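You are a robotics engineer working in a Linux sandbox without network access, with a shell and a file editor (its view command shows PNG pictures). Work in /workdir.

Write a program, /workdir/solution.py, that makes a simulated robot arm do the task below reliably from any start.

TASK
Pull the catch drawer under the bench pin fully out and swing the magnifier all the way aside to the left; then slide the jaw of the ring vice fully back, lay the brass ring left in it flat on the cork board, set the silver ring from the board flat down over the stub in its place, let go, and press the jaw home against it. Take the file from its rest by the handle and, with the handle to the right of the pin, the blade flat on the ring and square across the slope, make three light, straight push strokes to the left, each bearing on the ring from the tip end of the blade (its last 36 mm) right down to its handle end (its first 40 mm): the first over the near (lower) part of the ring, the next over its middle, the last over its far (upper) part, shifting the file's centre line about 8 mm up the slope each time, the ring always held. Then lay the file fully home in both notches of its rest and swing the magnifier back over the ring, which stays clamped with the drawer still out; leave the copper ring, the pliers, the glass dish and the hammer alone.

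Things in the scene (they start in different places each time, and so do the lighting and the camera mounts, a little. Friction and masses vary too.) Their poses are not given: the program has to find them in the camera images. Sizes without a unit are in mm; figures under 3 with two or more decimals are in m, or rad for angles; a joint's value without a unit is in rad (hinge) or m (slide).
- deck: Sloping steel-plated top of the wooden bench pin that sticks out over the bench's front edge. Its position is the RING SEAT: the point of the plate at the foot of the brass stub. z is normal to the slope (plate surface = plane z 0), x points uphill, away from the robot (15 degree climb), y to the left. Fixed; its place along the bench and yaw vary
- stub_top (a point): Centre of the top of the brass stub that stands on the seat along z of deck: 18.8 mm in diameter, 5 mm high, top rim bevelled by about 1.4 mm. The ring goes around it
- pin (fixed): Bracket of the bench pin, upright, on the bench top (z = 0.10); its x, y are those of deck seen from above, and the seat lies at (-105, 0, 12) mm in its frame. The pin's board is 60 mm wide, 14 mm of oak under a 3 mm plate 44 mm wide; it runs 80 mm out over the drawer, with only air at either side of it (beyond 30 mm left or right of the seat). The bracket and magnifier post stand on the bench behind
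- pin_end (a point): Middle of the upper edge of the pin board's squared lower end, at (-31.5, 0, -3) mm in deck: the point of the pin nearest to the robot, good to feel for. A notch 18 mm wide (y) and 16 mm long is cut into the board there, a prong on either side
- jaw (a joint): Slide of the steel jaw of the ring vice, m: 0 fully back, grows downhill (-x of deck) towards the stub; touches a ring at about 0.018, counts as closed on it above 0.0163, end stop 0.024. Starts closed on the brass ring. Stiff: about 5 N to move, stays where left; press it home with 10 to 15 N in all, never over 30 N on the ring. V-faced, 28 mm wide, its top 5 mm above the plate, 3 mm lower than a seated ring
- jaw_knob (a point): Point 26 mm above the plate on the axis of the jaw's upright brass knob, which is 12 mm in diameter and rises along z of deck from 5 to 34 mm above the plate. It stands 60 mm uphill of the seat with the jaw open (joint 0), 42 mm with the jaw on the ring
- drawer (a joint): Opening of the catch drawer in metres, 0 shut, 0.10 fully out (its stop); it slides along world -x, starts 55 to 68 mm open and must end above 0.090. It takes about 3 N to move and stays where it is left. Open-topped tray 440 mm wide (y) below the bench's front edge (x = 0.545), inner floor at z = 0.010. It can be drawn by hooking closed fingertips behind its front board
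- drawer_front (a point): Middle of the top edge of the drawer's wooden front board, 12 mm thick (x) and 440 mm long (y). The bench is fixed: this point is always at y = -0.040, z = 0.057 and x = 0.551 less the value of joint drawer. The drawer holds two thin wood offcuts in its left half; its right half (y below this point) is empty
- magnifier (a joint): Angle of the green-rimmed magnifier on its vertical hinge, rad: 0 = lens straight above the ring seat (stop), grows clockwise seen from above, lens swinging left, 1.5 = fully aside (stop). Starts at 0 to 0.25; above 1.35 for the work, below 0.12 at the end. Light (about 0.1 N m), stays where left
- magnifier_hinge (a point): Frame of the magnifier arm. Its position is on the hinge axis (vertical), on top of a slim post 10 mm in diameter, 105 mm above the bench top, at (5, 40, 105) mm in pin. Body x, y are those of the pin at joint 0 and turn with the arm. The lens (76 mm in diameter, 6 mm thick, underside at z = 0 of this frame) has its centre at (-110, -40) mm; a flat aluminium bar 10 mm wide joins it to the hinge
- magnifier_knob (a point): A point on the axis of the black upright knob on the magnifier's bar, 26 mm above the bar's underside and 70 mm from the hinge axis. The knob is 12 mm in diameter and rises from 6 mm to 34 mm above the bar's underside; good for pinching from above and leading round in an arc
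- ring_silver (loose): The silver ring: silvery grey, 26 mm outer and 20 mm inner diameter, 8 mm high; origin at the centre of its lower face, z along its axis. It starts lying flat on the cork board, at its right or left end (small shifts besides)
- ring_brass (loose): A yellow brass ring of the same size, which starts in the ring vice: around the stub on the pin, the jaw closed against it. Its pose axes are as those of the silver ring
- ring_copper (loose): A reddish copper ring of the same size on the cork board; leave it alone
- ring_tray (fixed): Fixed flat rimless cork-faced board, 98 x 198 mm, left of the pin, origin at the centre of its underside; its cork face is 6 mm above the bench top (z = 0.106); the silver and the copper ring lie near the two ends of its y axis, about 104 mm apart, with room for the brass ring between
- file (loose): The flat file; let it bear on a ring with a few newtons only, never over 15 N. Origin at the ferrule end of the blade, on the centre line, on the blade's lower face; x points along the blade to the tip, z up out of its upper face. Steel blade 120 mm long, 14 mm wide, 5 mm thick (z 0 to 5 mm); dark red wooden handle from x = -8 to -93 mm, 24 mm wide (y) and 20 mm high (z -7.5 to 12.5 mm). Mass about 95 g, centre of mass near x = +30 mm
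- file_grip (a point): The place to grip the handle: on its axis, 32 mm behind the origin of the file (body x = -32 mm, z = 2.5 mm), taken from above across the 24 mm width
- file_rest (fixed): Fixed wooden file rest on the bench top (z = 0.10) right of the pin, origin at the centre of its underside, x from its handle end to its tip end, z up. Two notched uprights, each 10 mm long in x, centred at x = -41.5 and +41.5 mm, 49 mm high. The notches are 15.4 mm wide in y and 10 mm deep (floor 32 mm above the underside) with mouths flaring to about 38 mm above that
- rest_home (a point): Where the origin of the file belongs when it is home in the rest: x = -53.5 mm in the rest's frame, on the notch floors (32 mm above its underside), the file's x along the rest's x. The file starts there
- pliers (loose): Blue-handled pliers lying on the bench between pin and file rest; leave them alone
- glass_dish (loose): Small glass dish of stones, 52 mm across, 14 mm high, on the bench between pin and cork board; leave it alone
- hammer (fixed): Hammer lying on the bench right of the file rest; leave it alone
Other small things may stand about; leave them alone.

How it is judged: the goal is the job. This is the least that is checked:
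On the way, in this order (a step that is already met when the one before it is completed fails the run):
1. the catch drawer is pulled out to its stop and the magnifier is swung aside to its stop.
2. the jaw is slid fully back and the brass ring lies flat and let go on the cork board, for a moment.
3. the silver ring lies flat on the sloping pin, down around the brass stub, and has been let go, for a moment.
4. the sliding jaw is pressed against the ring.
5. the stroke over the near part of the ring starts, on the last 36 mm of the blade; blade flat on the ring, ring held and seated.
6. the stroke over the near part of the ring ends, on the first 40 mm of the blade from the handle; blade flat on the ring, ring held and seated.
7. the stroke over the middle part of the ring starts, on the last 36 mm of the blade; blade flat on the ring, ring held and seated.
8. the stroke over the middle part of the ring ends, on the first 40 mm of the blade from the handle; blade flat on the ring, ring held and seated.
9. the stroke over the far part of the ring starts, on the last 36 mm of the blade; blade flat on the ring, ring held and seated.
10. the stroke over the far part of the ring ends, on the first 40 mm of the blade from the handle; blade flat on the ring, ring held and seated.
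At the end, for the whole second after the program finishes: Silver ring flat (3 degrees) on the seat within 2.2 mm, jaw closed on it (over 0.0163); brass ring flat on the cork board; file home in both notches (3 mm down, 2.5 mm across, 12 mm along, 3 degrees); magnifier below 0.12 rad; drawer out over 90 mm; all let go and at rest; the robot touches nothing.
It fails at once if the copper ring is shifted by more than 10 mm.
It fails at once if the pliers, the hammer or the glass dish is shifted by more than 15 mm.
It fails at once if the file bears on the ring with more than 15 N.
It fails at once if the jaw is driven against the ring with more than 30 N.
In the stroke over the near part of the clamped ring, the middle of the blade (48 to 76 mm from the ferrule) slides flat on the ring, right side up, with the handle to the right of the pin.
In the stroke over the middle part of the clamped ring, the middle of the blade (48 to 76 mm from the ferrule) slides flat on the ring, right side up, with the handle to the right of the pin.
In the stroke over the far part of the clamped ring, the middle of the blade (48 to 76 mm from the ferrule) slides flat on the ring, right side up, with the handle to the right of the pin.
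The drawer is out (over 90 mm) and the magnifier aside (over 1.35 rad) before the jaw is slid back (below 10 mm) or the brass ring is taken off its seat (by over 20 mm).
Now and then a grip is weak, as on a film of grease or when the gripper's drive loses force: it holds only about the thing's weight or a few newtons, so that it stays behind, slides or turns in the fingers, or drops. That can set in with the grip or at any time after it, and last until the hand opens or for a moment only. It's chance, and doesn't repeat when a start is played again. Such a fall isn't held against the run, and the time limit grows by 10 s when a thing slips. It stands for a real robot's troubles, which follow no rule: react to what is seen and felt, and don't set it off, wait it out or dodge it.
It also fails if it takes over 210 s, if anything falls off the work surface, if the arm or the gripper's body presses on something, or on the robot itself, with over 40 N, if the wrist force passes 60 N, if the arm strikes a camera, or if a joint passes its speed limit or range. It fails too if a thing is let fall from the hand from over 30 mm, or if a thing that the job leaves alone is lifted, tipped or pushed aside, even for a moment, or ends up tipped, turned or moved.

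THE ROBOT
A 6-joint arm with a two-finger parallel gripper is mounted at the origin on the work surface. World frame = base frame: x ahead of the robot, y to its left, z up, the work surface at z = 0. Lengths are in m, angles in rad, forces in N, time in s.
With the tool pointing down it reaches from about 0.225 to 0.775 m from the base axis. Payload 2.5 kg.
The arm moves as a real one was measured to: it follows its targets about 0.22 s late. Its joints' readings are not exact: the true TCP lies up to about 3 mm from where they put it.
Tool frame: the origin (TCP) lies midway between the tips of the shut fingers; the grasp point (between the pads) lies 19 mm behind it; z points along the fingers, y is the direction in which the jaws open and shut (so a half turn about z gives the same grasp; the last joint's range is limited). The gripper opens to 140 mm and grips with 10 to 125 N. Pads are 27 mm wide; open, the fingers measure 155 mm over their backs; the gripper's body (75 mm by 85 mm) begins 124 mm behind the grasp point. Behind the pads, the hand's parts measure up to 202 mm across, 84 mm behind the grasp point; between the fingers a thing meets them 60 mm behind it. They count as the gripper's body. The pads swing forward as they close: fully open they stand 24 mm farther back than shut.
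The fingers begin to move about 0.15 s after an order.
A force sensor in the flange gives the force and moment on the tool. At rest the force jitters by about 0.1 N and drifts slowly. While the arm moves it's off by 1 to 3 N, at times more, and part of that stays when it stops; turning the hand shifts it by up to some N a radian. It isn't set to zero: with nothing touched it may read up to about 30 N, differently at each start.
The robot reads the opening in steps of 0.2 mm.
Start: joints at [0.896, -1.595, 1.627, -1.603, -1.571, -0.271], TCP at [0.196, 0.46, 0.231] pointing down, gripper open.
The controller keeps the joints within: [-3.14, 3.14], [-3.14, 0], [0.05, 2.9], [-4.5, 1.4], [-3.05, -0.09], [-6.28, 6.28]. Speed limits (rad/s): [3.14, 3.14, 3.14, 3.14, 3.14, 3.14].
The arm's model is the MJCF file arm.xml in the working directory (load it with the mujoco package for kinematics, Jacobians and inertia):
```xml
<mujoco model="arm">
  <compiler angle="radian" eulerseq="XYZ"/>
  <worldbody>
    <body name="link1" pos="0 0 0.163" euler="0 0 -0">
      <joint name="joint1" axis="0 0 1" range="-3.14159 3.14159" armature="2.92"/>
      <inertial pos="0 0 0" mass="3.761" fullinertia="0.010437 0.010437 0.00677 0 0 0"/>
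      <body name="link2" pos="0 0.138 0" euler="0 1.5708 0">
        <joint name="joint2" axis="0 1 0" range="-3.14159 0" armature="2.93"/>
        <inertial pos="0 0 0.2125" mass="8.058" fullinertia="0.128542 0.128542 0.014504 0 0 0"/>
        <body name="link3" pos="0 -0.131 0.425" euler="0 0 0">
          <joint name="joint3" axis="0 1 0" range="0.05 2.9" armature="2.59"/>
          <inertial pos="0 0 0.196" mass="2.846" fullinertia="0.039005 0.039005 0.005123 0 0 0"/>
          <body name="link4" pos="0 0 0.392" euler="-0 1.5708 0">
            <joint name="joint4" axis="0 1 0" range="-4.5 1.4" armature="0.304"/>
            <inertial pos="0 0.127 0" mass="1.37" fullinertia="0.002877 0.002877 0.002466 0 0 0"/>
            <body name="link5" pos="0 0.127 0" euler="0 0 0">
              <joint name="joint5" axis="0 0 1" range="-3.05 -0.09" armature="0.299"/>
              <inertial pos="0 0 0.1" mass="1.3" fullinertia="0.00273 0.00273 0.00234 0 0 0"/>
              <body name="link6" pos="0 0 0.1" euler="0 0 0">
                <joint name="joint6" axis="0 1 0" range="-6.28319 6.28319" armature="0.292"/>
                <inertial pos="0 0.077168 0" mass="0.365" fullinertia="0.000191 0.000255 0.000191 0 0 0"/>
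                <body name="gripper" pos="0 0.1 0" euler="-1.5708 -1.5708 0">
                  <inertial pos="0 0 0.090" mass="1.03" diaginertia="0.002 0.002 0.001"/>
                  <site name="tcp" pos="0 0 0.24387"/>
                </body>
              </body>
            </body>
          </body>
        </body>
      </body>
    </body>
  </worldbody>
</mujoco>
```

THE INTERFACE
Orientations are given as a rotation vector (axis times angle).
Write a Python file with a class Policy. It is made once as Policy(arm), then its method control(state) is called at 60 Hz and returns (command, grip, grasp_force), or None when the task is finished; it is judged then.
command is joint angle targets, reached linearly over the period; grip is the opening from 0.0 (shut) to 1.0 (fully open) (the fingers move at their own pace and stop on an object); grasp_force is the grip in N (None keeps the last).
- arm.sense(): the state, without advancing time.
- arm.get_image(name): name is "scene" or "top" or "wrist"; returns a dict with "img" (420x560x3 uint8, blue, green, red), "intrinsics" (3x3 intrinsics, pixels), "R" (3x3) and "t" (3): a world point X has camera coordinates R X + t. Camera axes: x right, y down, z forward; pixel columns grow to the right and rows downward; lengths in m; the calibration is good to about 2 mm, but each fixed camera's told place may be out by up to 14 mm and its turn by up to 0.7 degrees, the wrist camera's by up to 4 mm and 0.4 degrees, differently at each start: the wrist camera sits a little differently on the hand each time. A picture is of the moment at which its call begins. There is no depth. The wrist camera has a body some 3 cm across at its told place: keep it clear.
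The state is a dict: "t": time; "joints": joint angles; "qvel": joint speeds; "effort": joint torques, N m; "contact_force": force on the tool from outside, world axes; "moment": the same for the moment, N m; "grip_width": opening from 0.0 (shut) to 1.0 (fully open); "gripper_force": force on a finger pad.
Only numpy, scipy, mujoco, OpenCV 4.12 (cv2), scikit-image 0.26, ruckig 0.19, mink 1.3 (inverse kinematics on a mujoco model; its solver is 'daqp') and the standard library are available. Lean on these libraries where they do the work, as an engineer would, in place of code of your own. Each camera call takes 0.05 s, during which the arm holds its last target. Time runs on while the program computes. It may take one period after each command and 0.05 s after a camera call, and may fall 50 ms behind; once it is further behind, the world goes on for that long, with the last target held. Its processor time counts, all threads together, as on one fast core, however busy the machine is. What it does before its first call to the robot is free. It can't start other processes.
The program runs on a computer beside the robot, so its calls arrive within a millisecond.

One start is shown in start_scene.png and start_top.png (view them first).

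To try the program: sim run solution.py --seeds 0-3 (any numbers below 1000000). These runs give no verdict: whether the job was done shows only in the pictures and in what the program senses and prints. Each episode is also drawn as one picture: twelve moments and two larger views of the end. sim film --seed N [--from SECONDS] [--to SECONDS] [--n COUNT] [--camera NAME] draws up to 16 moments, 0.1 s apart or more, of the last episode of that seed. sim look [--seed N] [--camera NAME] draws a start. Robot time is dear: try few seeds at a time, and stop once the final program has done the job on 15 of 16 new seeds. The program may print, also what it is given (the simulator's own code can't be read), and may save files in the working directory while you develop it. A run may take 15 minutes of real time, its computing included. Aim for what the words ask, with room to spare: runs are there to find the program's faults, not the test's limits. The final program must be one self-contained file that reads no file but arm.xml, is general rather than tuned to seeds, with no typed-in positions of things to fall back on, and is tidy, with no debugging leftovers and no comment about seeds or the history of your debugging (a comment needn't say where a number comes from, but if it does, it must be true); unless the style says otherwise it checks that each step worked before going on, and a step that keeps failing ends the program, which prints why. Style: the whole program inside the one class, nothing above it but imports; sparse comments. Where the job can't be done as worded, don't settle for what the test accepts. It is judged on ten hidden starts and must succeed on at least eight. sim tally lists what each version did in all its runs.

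View /workdir/start_scene.png

View /workdir/start_top.png

```bash
cd /workdir; ls -la; sim --help; sim run --help; sim look --help; sim film --help; nproc; python -V
```

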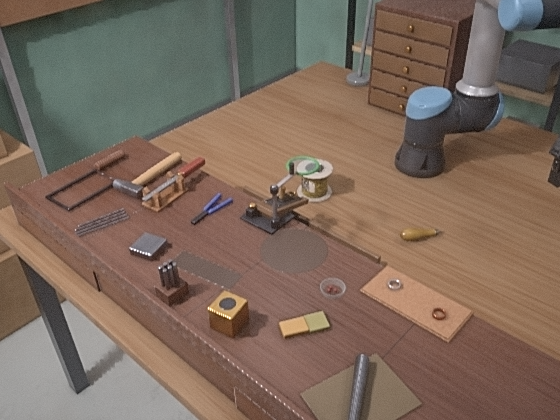

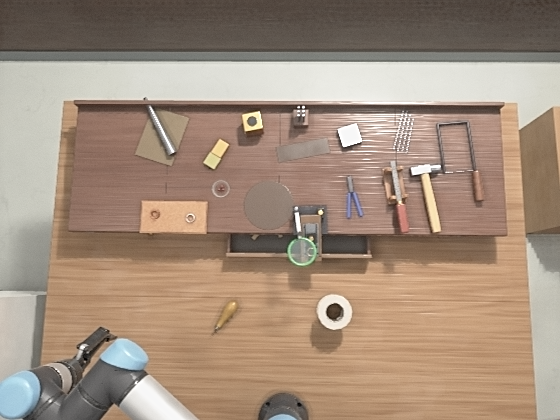

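```text
total 684
drwxr-xr-x  3 agent agent   4096 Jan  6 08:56 .
drwxr-xr-x 23 root  root    4096 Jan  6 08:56 ..
-rw-r--r--  1 agent agent   1910 Jan  1  1970 arm.xml
drwxr-xr-x  2 agent agent   4096 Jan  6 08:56 pics
-rw-r--r--  1 agent agent 370449 Jan  1  1970 start_scene.png
-rw-r--r--  1 agent agent 309660 Jan  1  1970 start_top.png
usage: sim [-h] {run,look,film,tally} ...

positional arguments:
  {run,look,film,tally}

options:
  -h, --help            show this help message and exit
usage: sim run [-h] [--seeds SEEDS] [--film] program

positional arguments:
  program

options:
  -h, --help     show this help message and exit
  --seeds SEEDS
  --film
usage: sim look [-h] [--seed SEED] [--camera CAMERA]

options:
  -h, --help       show this help message and exit
  --seed SEED
  --camera CAMERA
usage: sim film [-h] [--seed SEED] [--from START] [--to STOP] [--n N]
                [--camera CAMERA]

options:
  -h, --help       show this help message and exit
  --seed SEED
  --from START
  --to STOP
  --n N
  --camera CAMERA
4
Python 3.13.15
```

```bash
cd /workdir; sim look --seed 0; sim look --seed 1 --camera top; sim look --seed 0 --camera wrist; ls pics; sim tally
```

```text
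picture: /workdir/pics/look_1.png
picture: /workdir/pics/look_2.png
picture: /workdir/pics/look_3.png
look_1.png
look_2.png
look_3.png
no runs yet
```

View /workdir/pics/look_1.png

View /workdir/pics/look_2.png

View /workdir/pics/look_3.png

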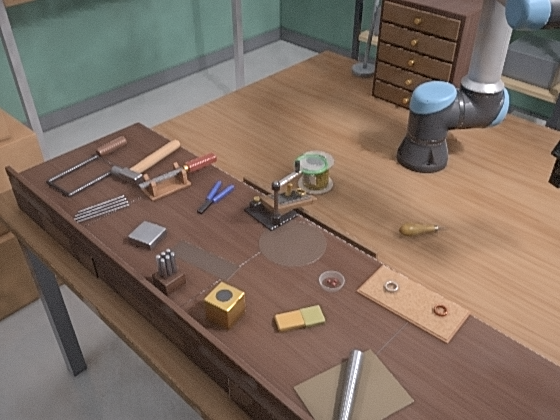

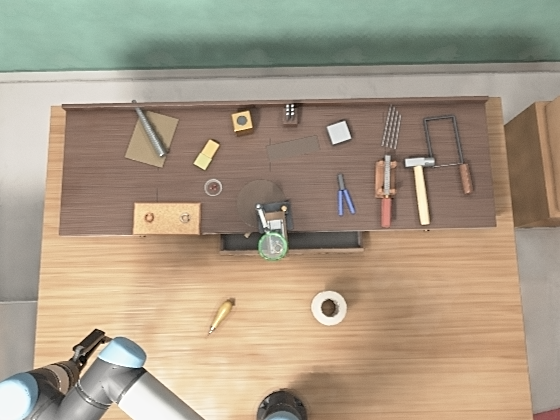

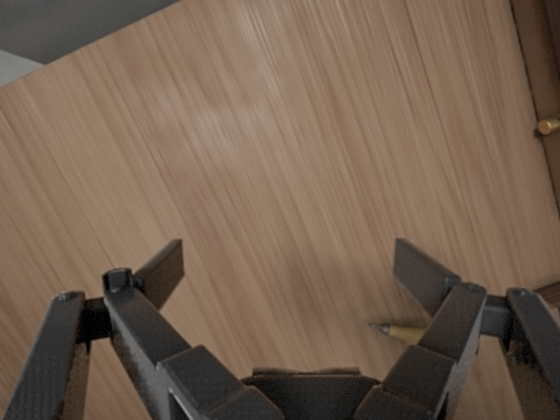

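```bash
cd /workdir; mkdir -p dev data; cat > dev/p0.py <<'E'
import numpy as np, mujoco, pickle
class Policy:
    def __init__(s, arm):
        s.arm=arm; s.m=mujoco.MjModel.from_xml_path('arm.xml'); s.d=mujoco.MjData(s.m)
    def control(s, st):
        np.set_printoptions(precision=4,suppress=True)
        print(st)
        s.d.qpos[:]=st['joints']; mujoco.mj_kinematics(s.m,s.d)
        p=s.d.site_xpos[0]; R=s.d.site_xmat[0].reshape(3,3); print(p,R)
        for n in ('scene','top','wrist'):
            c=s.arm.get_image(n); C=-c['R'].T@c['t']; print(n,c['intrinsics'],c['R'],C, c.keys())
        print(R.T@(C-p), R.T@c['R'].T)
        return None
E
sim run dev/p0.py --seeds 0-1
```

```text
seed 0: ran (1.45 s)
  peaks (forces smoothed over 0.04 s; joint_speed as a share of its limit): {'wrist_N': 0.03, 'joint_speed': 0.0}
  printed:
    {'t': 0.0, 'joints': array([ 0.8957, -1.5945,  1.6272, -1.6035, -1.5708, -0.2713]), 'qvel': array([ 0.0002, -0.0005, -0.0015,  0.0001, -0.0013,  0.0004]), 'effort': array([  0.0081, -22.6179, -23.7074,  -2.648 ,   0.0096,   0.004 ]), 'contact_force': array([  6.2841,  11.9211, -19.9578]), 'moment': array([ 0.2841, -0.3696, -0.13  ]), 'gripper_force': 0.0, 'grip_width': 0.9993785714285714}
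    [0.1965 0.4598 0.2312] [[ 0.3929  0.9196 -0.    ]
     [ 0.9196 -0.3929 -0.    ]
     [-0.      0.     -1.    ]]
    scene [[554.3828   0.     283.5441]
     [  0.     554.3828 204.9455]
     [  0.       0.       1.    ]] [[-0.6826  0.7306  0.0142]
     [ 0.439   0.4256 -0.7913]
     [-0.5842 -0.5339 -0.6112]] [1.3072 0.6537 0.9172] dict_keys(['img', 'intrinsics', 'R', 't'])
    top [[470.601    0.     287.0862]
     [  0.     470.601  211.325 ]
     [  0.       0.       1.    ]] [[-0.013  -0.9999  0.0007]
     [-0.988   0.0127 -0.1536]
     [ 0.1536 -0.0027 -0.9881]] [ 0.394  -0.0317  1.4622] dict_keys(['img', 'intrinsics', 'R', 't'])
    wrist [[313.4505   0.     276.8556]
     [  0.     313.4505 212.8478]
     [  0.       0.       1.    ]] [[ 0.9195 -0.3932 -0.0002]
     [-0.3841 -0.8982  0.2137]
     [-0.0842 -0.1964 -0.9769]] [0.2184 0.5278 0.4555] dict_keys(['img', 'intrinsics', 'R', 't'])
    [ 0.0712 -0.0065 -0.2243] [[-0.0003 -0.9769 -0.2136]
     [ 1.     -0.0002 -0.0002]
     [ 0.0002 -0.2136  0.9769]]
seed 1: ran (1.45 s)
  peaks (forces smoothed over 0.04 s; joint_speed as a share of its limit): {'wrist_N': 0.03, 'joint_speed': 0.0}
  printed:
    {'t': 0.0, 'joints': array([ 0.8957, -1.5945,  1.6272, -1.6035, -1.5708, -0.2713]), 'qvel': array([-0.0004, -0.    , -0.0014,  0.0004,  0.0004,  0.0012]), 'effort': array([  0.0103, -22.6311, -23.7025,  -2.6466,   0.0208,   0.0094]), 'contact_force': array([  1.7319, -11.4766,  -5.1494]), 'moment': array([-0.1133,  0.0533, -0.1381]), 'gripper_force': 0.0, 'grip_width': 0.9993785714285714}
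    [0.1965 0.4598 0.2312] [[ 0.3929  0.9196  0.    ]
     [ 0.9196 -0.3929 -0.    ]
     [-0.      0.     -1.    ]]
    scene [[554.3828   0.     283.5441]
     [  0.     554.3828 204.9455]
     [  0.       0.       1.    ]] [[-0.6685  0.7436  0.0083]
     [ 0.4455  0.4094 -0.7962]
     [-0.5955 -0.5286 -0.605 ]] [1.3135 0.6346 0.8712] dict_keys(['img', 'intrinsics', 'R', 't'])
    top [[470.601    0.     287.0862]
     [  0.     470.601  211.325 ]
     [  0.       0.       1.    ]] [[-0.0197 -0.9998 -0.0099]
     [-0.9867  0.021  -0.1615]
     [ 0.1617  0.0066 -0.9868]] [ 0.3666 -0.0181  1.477 ] dict_keys(['img', 'intrinsics', 'R', 't'])
    wrist [[313.4505   0.     276.8556]
     [  0.     313.4505 212.8478]
     [  0.       0.       1.    ]] [[ 0.9195 -0.3932 -0.0002]
     [-0.3841 -0.8982  0.2137]
     [-0.0842 -0.1964 -0.9769]] [0.2184 0.5278 0.4555] dict_keys(['img', 'intrinsics', 'R', 't'])
    [ 0.0712 -0.0065 -0.2243] [[-0.0003 -0.9769 -0.2136]
     [ 1.     -0.0002 -0.0003]
     [ 0.0002 -0.2136  0.9769]]
2 run
```

```bash
cd /workdir; cat > dev/base.py <<'E'
import numpy as np, mujoco, mink, pickle, cv2, time
from ruckig import Ruckig, InputParameter, Trajectory
from scipy.spatial.transform import Rotation as Rot
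class Base:
    def __init__(s, arm):
        s.arm=arm; s.m=mujoco.MjModel.from_xml_path('arm.xml'); s.d=mujoco.MjData(s.m)
        s.cfg=mink.Configuration(s.m); s.task=mink.FrameTask('tcp','site',1.0,0.3)
        s.gen=None; s.grip=1.0; s.force=20; s.shots=[]; s.log=[]
    def fk(s,q):
        s.d.qpos[:]=q; mujoco.mj_kinematics(s.m,s.d)
        return s.d.site_xpos[0].copy(), s.d.site_xmat[0].reshape(3,3).copy()
    def control(s,st):
        s.st=st
        if s.gen is None:
            s.q=st['joints'].copy(); s.p,s.R=s.fk(s.q); s.cfg.update(s.q); s.gen=s.run()
            s.tag='%d'%int(abs(st['contact_force'][0])*1000)
        s.log.append(np.r_[st['t'],s.p,s.fk(st['joints'])[0],st['contact_force'],st['moment'],st['grip_width'],st['gripper_force']])
        try: next(s.gen)
        except StopIteration:
            pickle.dump((s.shots,np.array(s.log)),open('data/%s_%s.pkl'%(s.name,s.tag),'wb')); print(s.tag); return None
        return s.q,s.grip,s.force
    def aim(s,p,R):
        s.task.set_target(mink.SE3.from_rotation_and_translation(mink.SO3.from_matrix(R),p))
        for _ in range(2): s.cfg.integrate_inplace(mink.solve_ik(s.cfg,[s.task],1.0,'daqp',1e-9,limits=[]),1.0)
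        s.q=s.cfg.q.copy(); s.p=np.array(p); s.R=R
    def move(s,p,R=None,v=0.3):
        p=np.array(p,float); R=s.R if R is None else R; p0,R0=s.p,s.R
        w=Rot.from_matrix(R@R0.T).as_rotvec(); L=max(np.linalg.norm(p-p0),np.linalg.norm(w)*0.2,1e-6)
        i=InputParameter(1); i.current_position=[0]; i.target_position=[L]; i.max_velocity=[v]; i.max_acceleration=[1.0]; i.max_jerk=[8]
        T=Trajectory(1); Ruckig(1).calculate(i,T)
        for k in range(1,int(T.duration*60)+2):
            u=T.at_time(min(k/60,T.duration))[0][0]/L
            s.aim(p0+u*(p-p0),Rot.from_rotvec(u*w).as_matrix()@R0); yield
    def wait(s,t):
        for _ in range(int(t*60)): yield
    def down(s,yaw,tilt=0):
        return Rot.from_euler('y',-tilt).as_matrix()@Rot.from_euler('z',yaw).as_matrix()@np.diag([1.,-1,-1])
    def shot(s,n='wrist'):
        st=s.arm.sense(); c=s.arm.get_image(n); c['q']=st['joints']; c['w']=st['grip_width']; c['name']=n; c['tcp']=s.fk(st['joints']); c['t0']=st['t']; s.shots.append(c); return c
E
cat > dev/mk.sh <<'E'
cat dev/base.py $1 > dev/_run.py
E
cat > dev/p1.py <<'E'
class Policy(Base):
    name='s1'
    def run(s):
        for n in ('top','scene','wrist'): c=s.shot(n)
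        c=s.shots[0]; h=cv2.cvtColor(c['img'],cv2.COLOR_BGR2HSV)
        m=cv2.inRange(h,(45,80,70),(85,255,255)); m[:150]=0; m[330:]=0; m[:,:150]=0; m[:,420:]=0
        v,u=np.nonzero(m); C=-c['R'].T@c['t']; d=c['R'].T@np.linalg.solve(c['intrinsics'],[u.mean(),v.mean(),1]); L=C+d*(0.208-C[2])/d[2]; print(L)
        def look(p,R):
            yield from s.move(p,R); yield from s.wait(0.6); s.shot()
        yield from look([0.55,0.25,0.30],s.down(0))
        yield from look([0.50,L[1],0.30],s.down(0))
        yield from look([0.50,L[1],0.27],s.down(np.pi/2))
        yield from look([0.56,L[1],0.27],s.down(np.pi))
        yield from look([0.50,-0.18,0.27],s.down(np.pi/2))
        yield from look([0.58,-0.32,0.25],s.down(0))
        yield from look([0.58,-0.32,0.18],s.down(0))
        for g in (0.5,0.25,0.0):
            s.grip=g; yield from s.wait(1.2); s.shot()
E
sh dev/mk.sh dev/p1.py; sim run dev/_run.py --seeds 0-1; ls data
```

```text
seed 0: ran (19.52 s)
  peaks (forces smoothed over 0.04 s; joint_speed as a share of its limit): {'wrist_N': 1.14, 'joint_speed': 0.47}
  printed:
    [ 0.5210486  -0.01388077  0.208     ]
    6284
seed 1: ran (19.27 s)
  peaks (forces smoothed over 0.04 s; joint_speed as a share of its limit): {'wrist_N': 1.15, 'joint_speed': 0.47}
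  printed:
    [0.50811533 0.05967867 0.208     ]
    1731
seed 0 drawn, picture: /workdir/pics/film_4_0.png
seed 1 drawn, picture: /workdir/pics/film_4_1.png
2 run
s1_1731.pkl
s1_6284.pkl
```

```bash
cd /workdir; cat > dev/mont.py <<'E'
import pickle,sys,cv2,numpy as np
sh,_=pickle.load(open(sys.argv[1],'rb'))[:2]
idx=eval(sys.argv[2]) if len(sys.argv)>2 else range(len(sh))
ims=[]
for i in idx:
    im=sh[i]['img'].copy(); cv2.putText(im,'%d t=%.1f'%(i,sh[i]['t0']),(5,15),0,0.5,(0,255,255)); ims.append(im)
n=3
while len(ims)%n: ims.append(ims[0]*0)
cv2.imwrite('pics/m.png',np.vstack([np.hstack(ims[i:i+n]) for i in range(0,len(ims),n)]))
E
python dev/mont.py data/s1_6284.pkl 'range(3,12)'; cp pics/m.png pics/m0.png;  python dev/mont.py data/s1_1731.pkl '[3,4,5,6,7,8,9,12,2]'
```

View /workdir/pics/m0.png

View /workdir/pics/m.png

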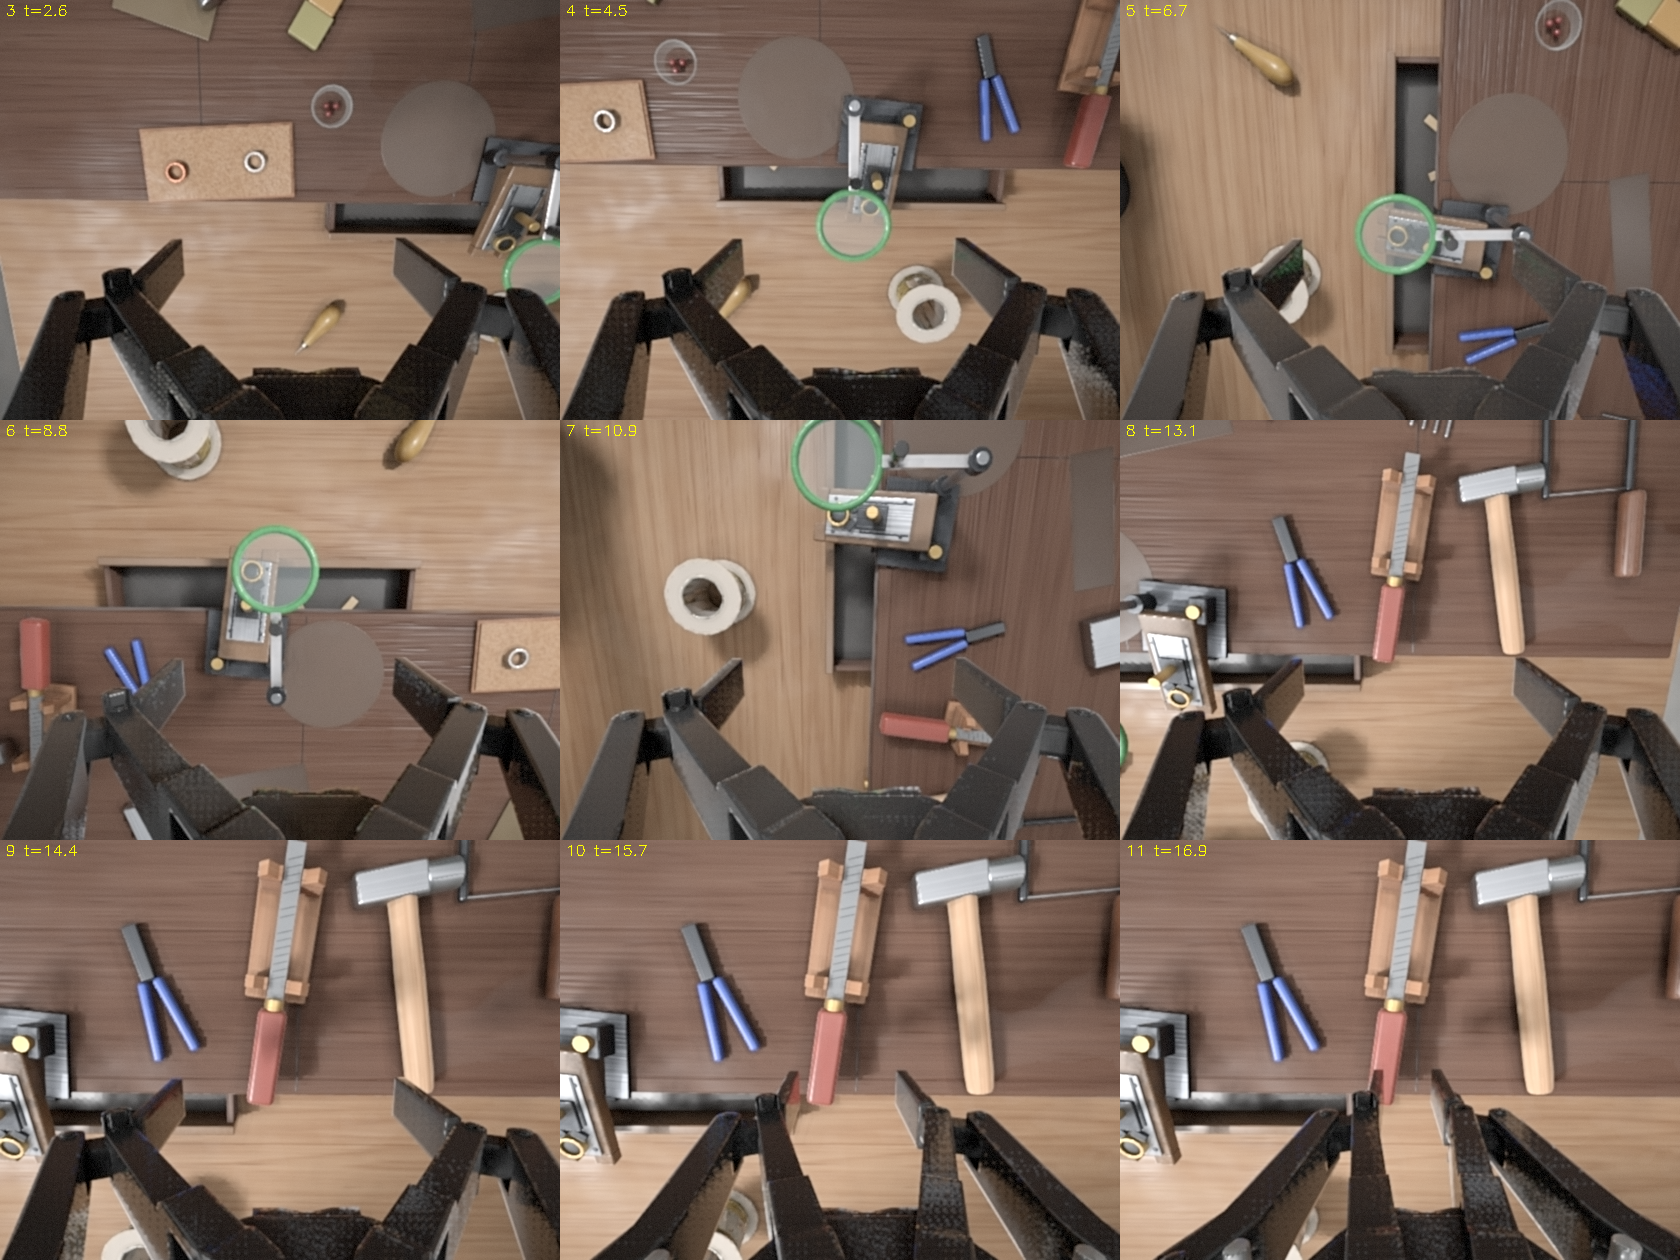

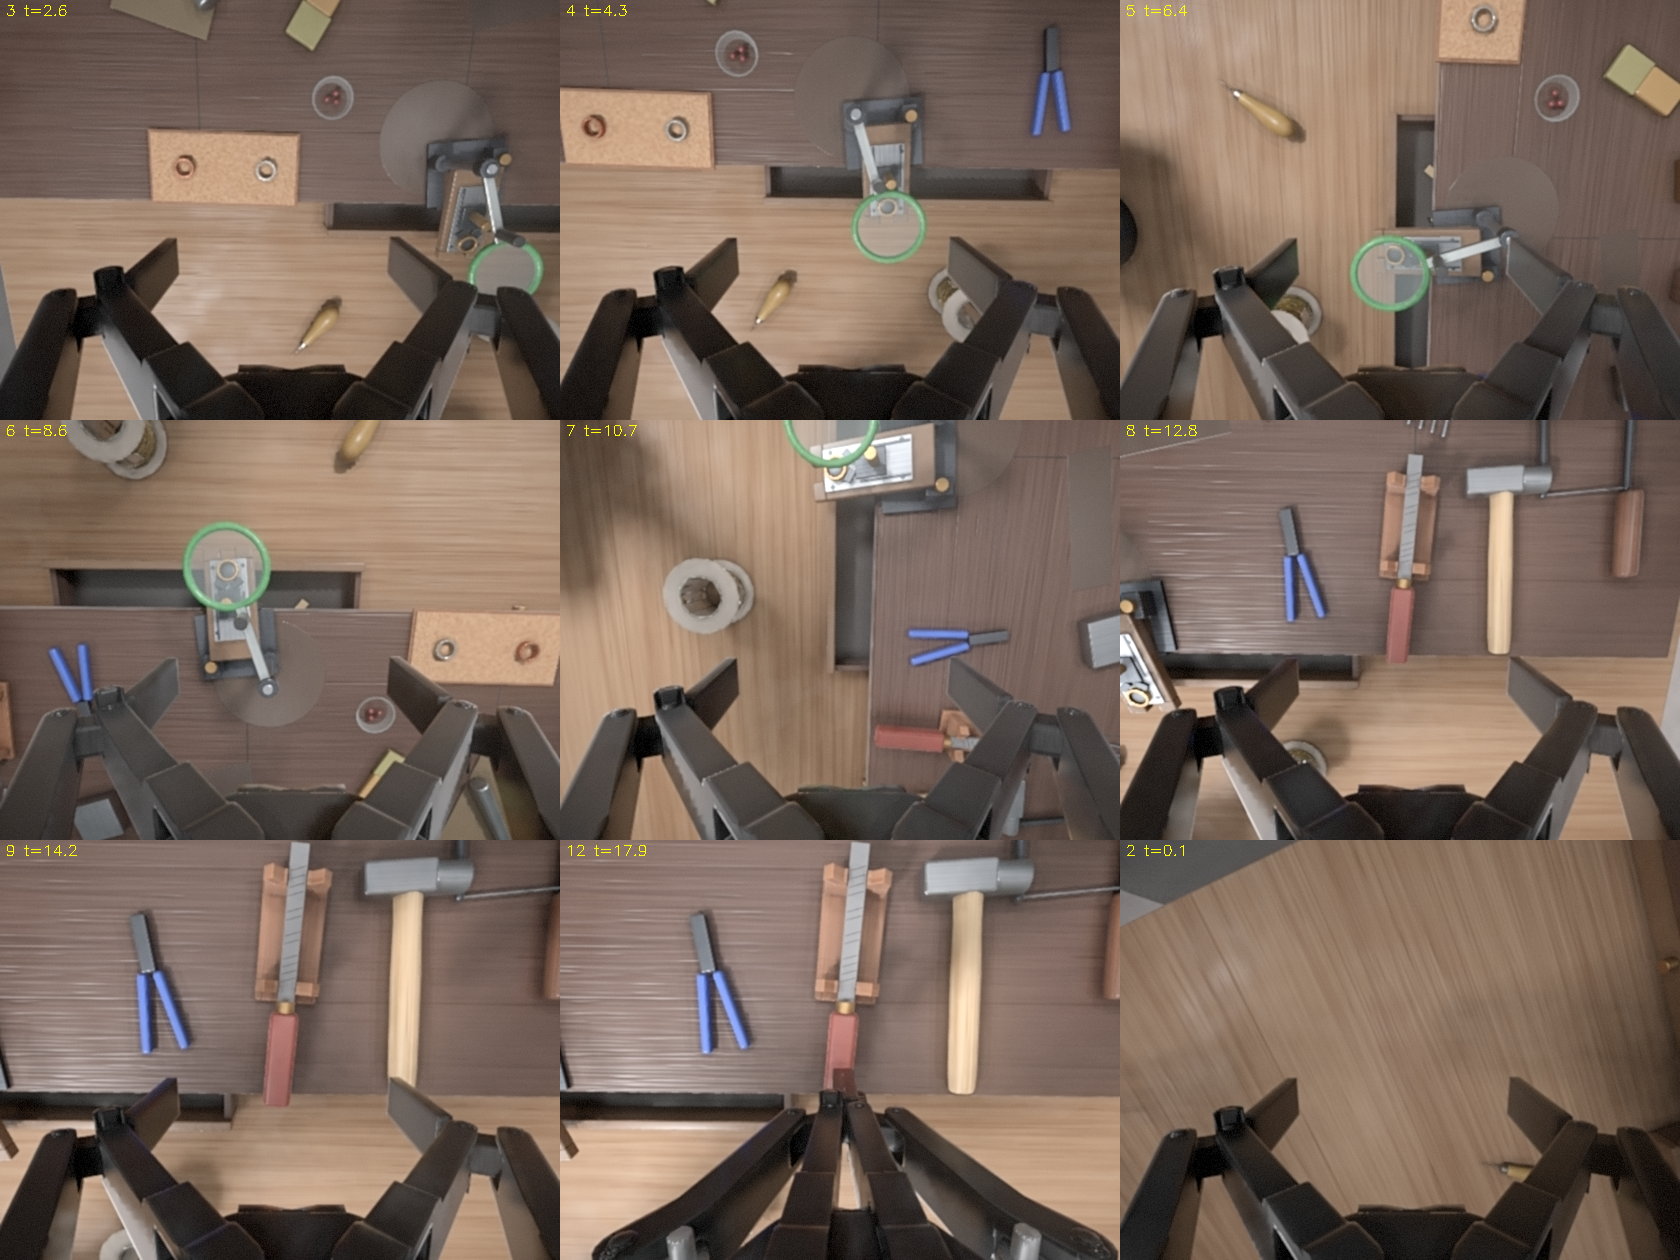

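```bash
cd /workdir; cat > dev/z.py <<'E'
import pickle,cv2,numpy as np
A=pickle.load(open('data/s1_6284.pkl','rb'))[0];B=pickle.load(open('data/s1_1731.pkl','rb'))[0]
def cr(s,u,v,r=70): 
    im=cv2.getRectSubPix(s['img'],(2*r,2*r),(u,v)); return cv2.resize(im,(560,560),interpolation=cv2.INTER_CUBIC)
L=[cr(A[7],320,90,90),cr(B[7],320,60,90),cr(B[4],320,170,90),cr(A[6],255,190,90),cr(A[9],280,130,130),cr(A[3],220,160,90)]
cv2.imwrite('pics/m.png',np.vstack([np.hstack(L[:3]),np.hstack(L[3:])]))
E
python dev/z.py
```

View /workdir/pics/m.png

View /workdir/pics/film_4_0.png

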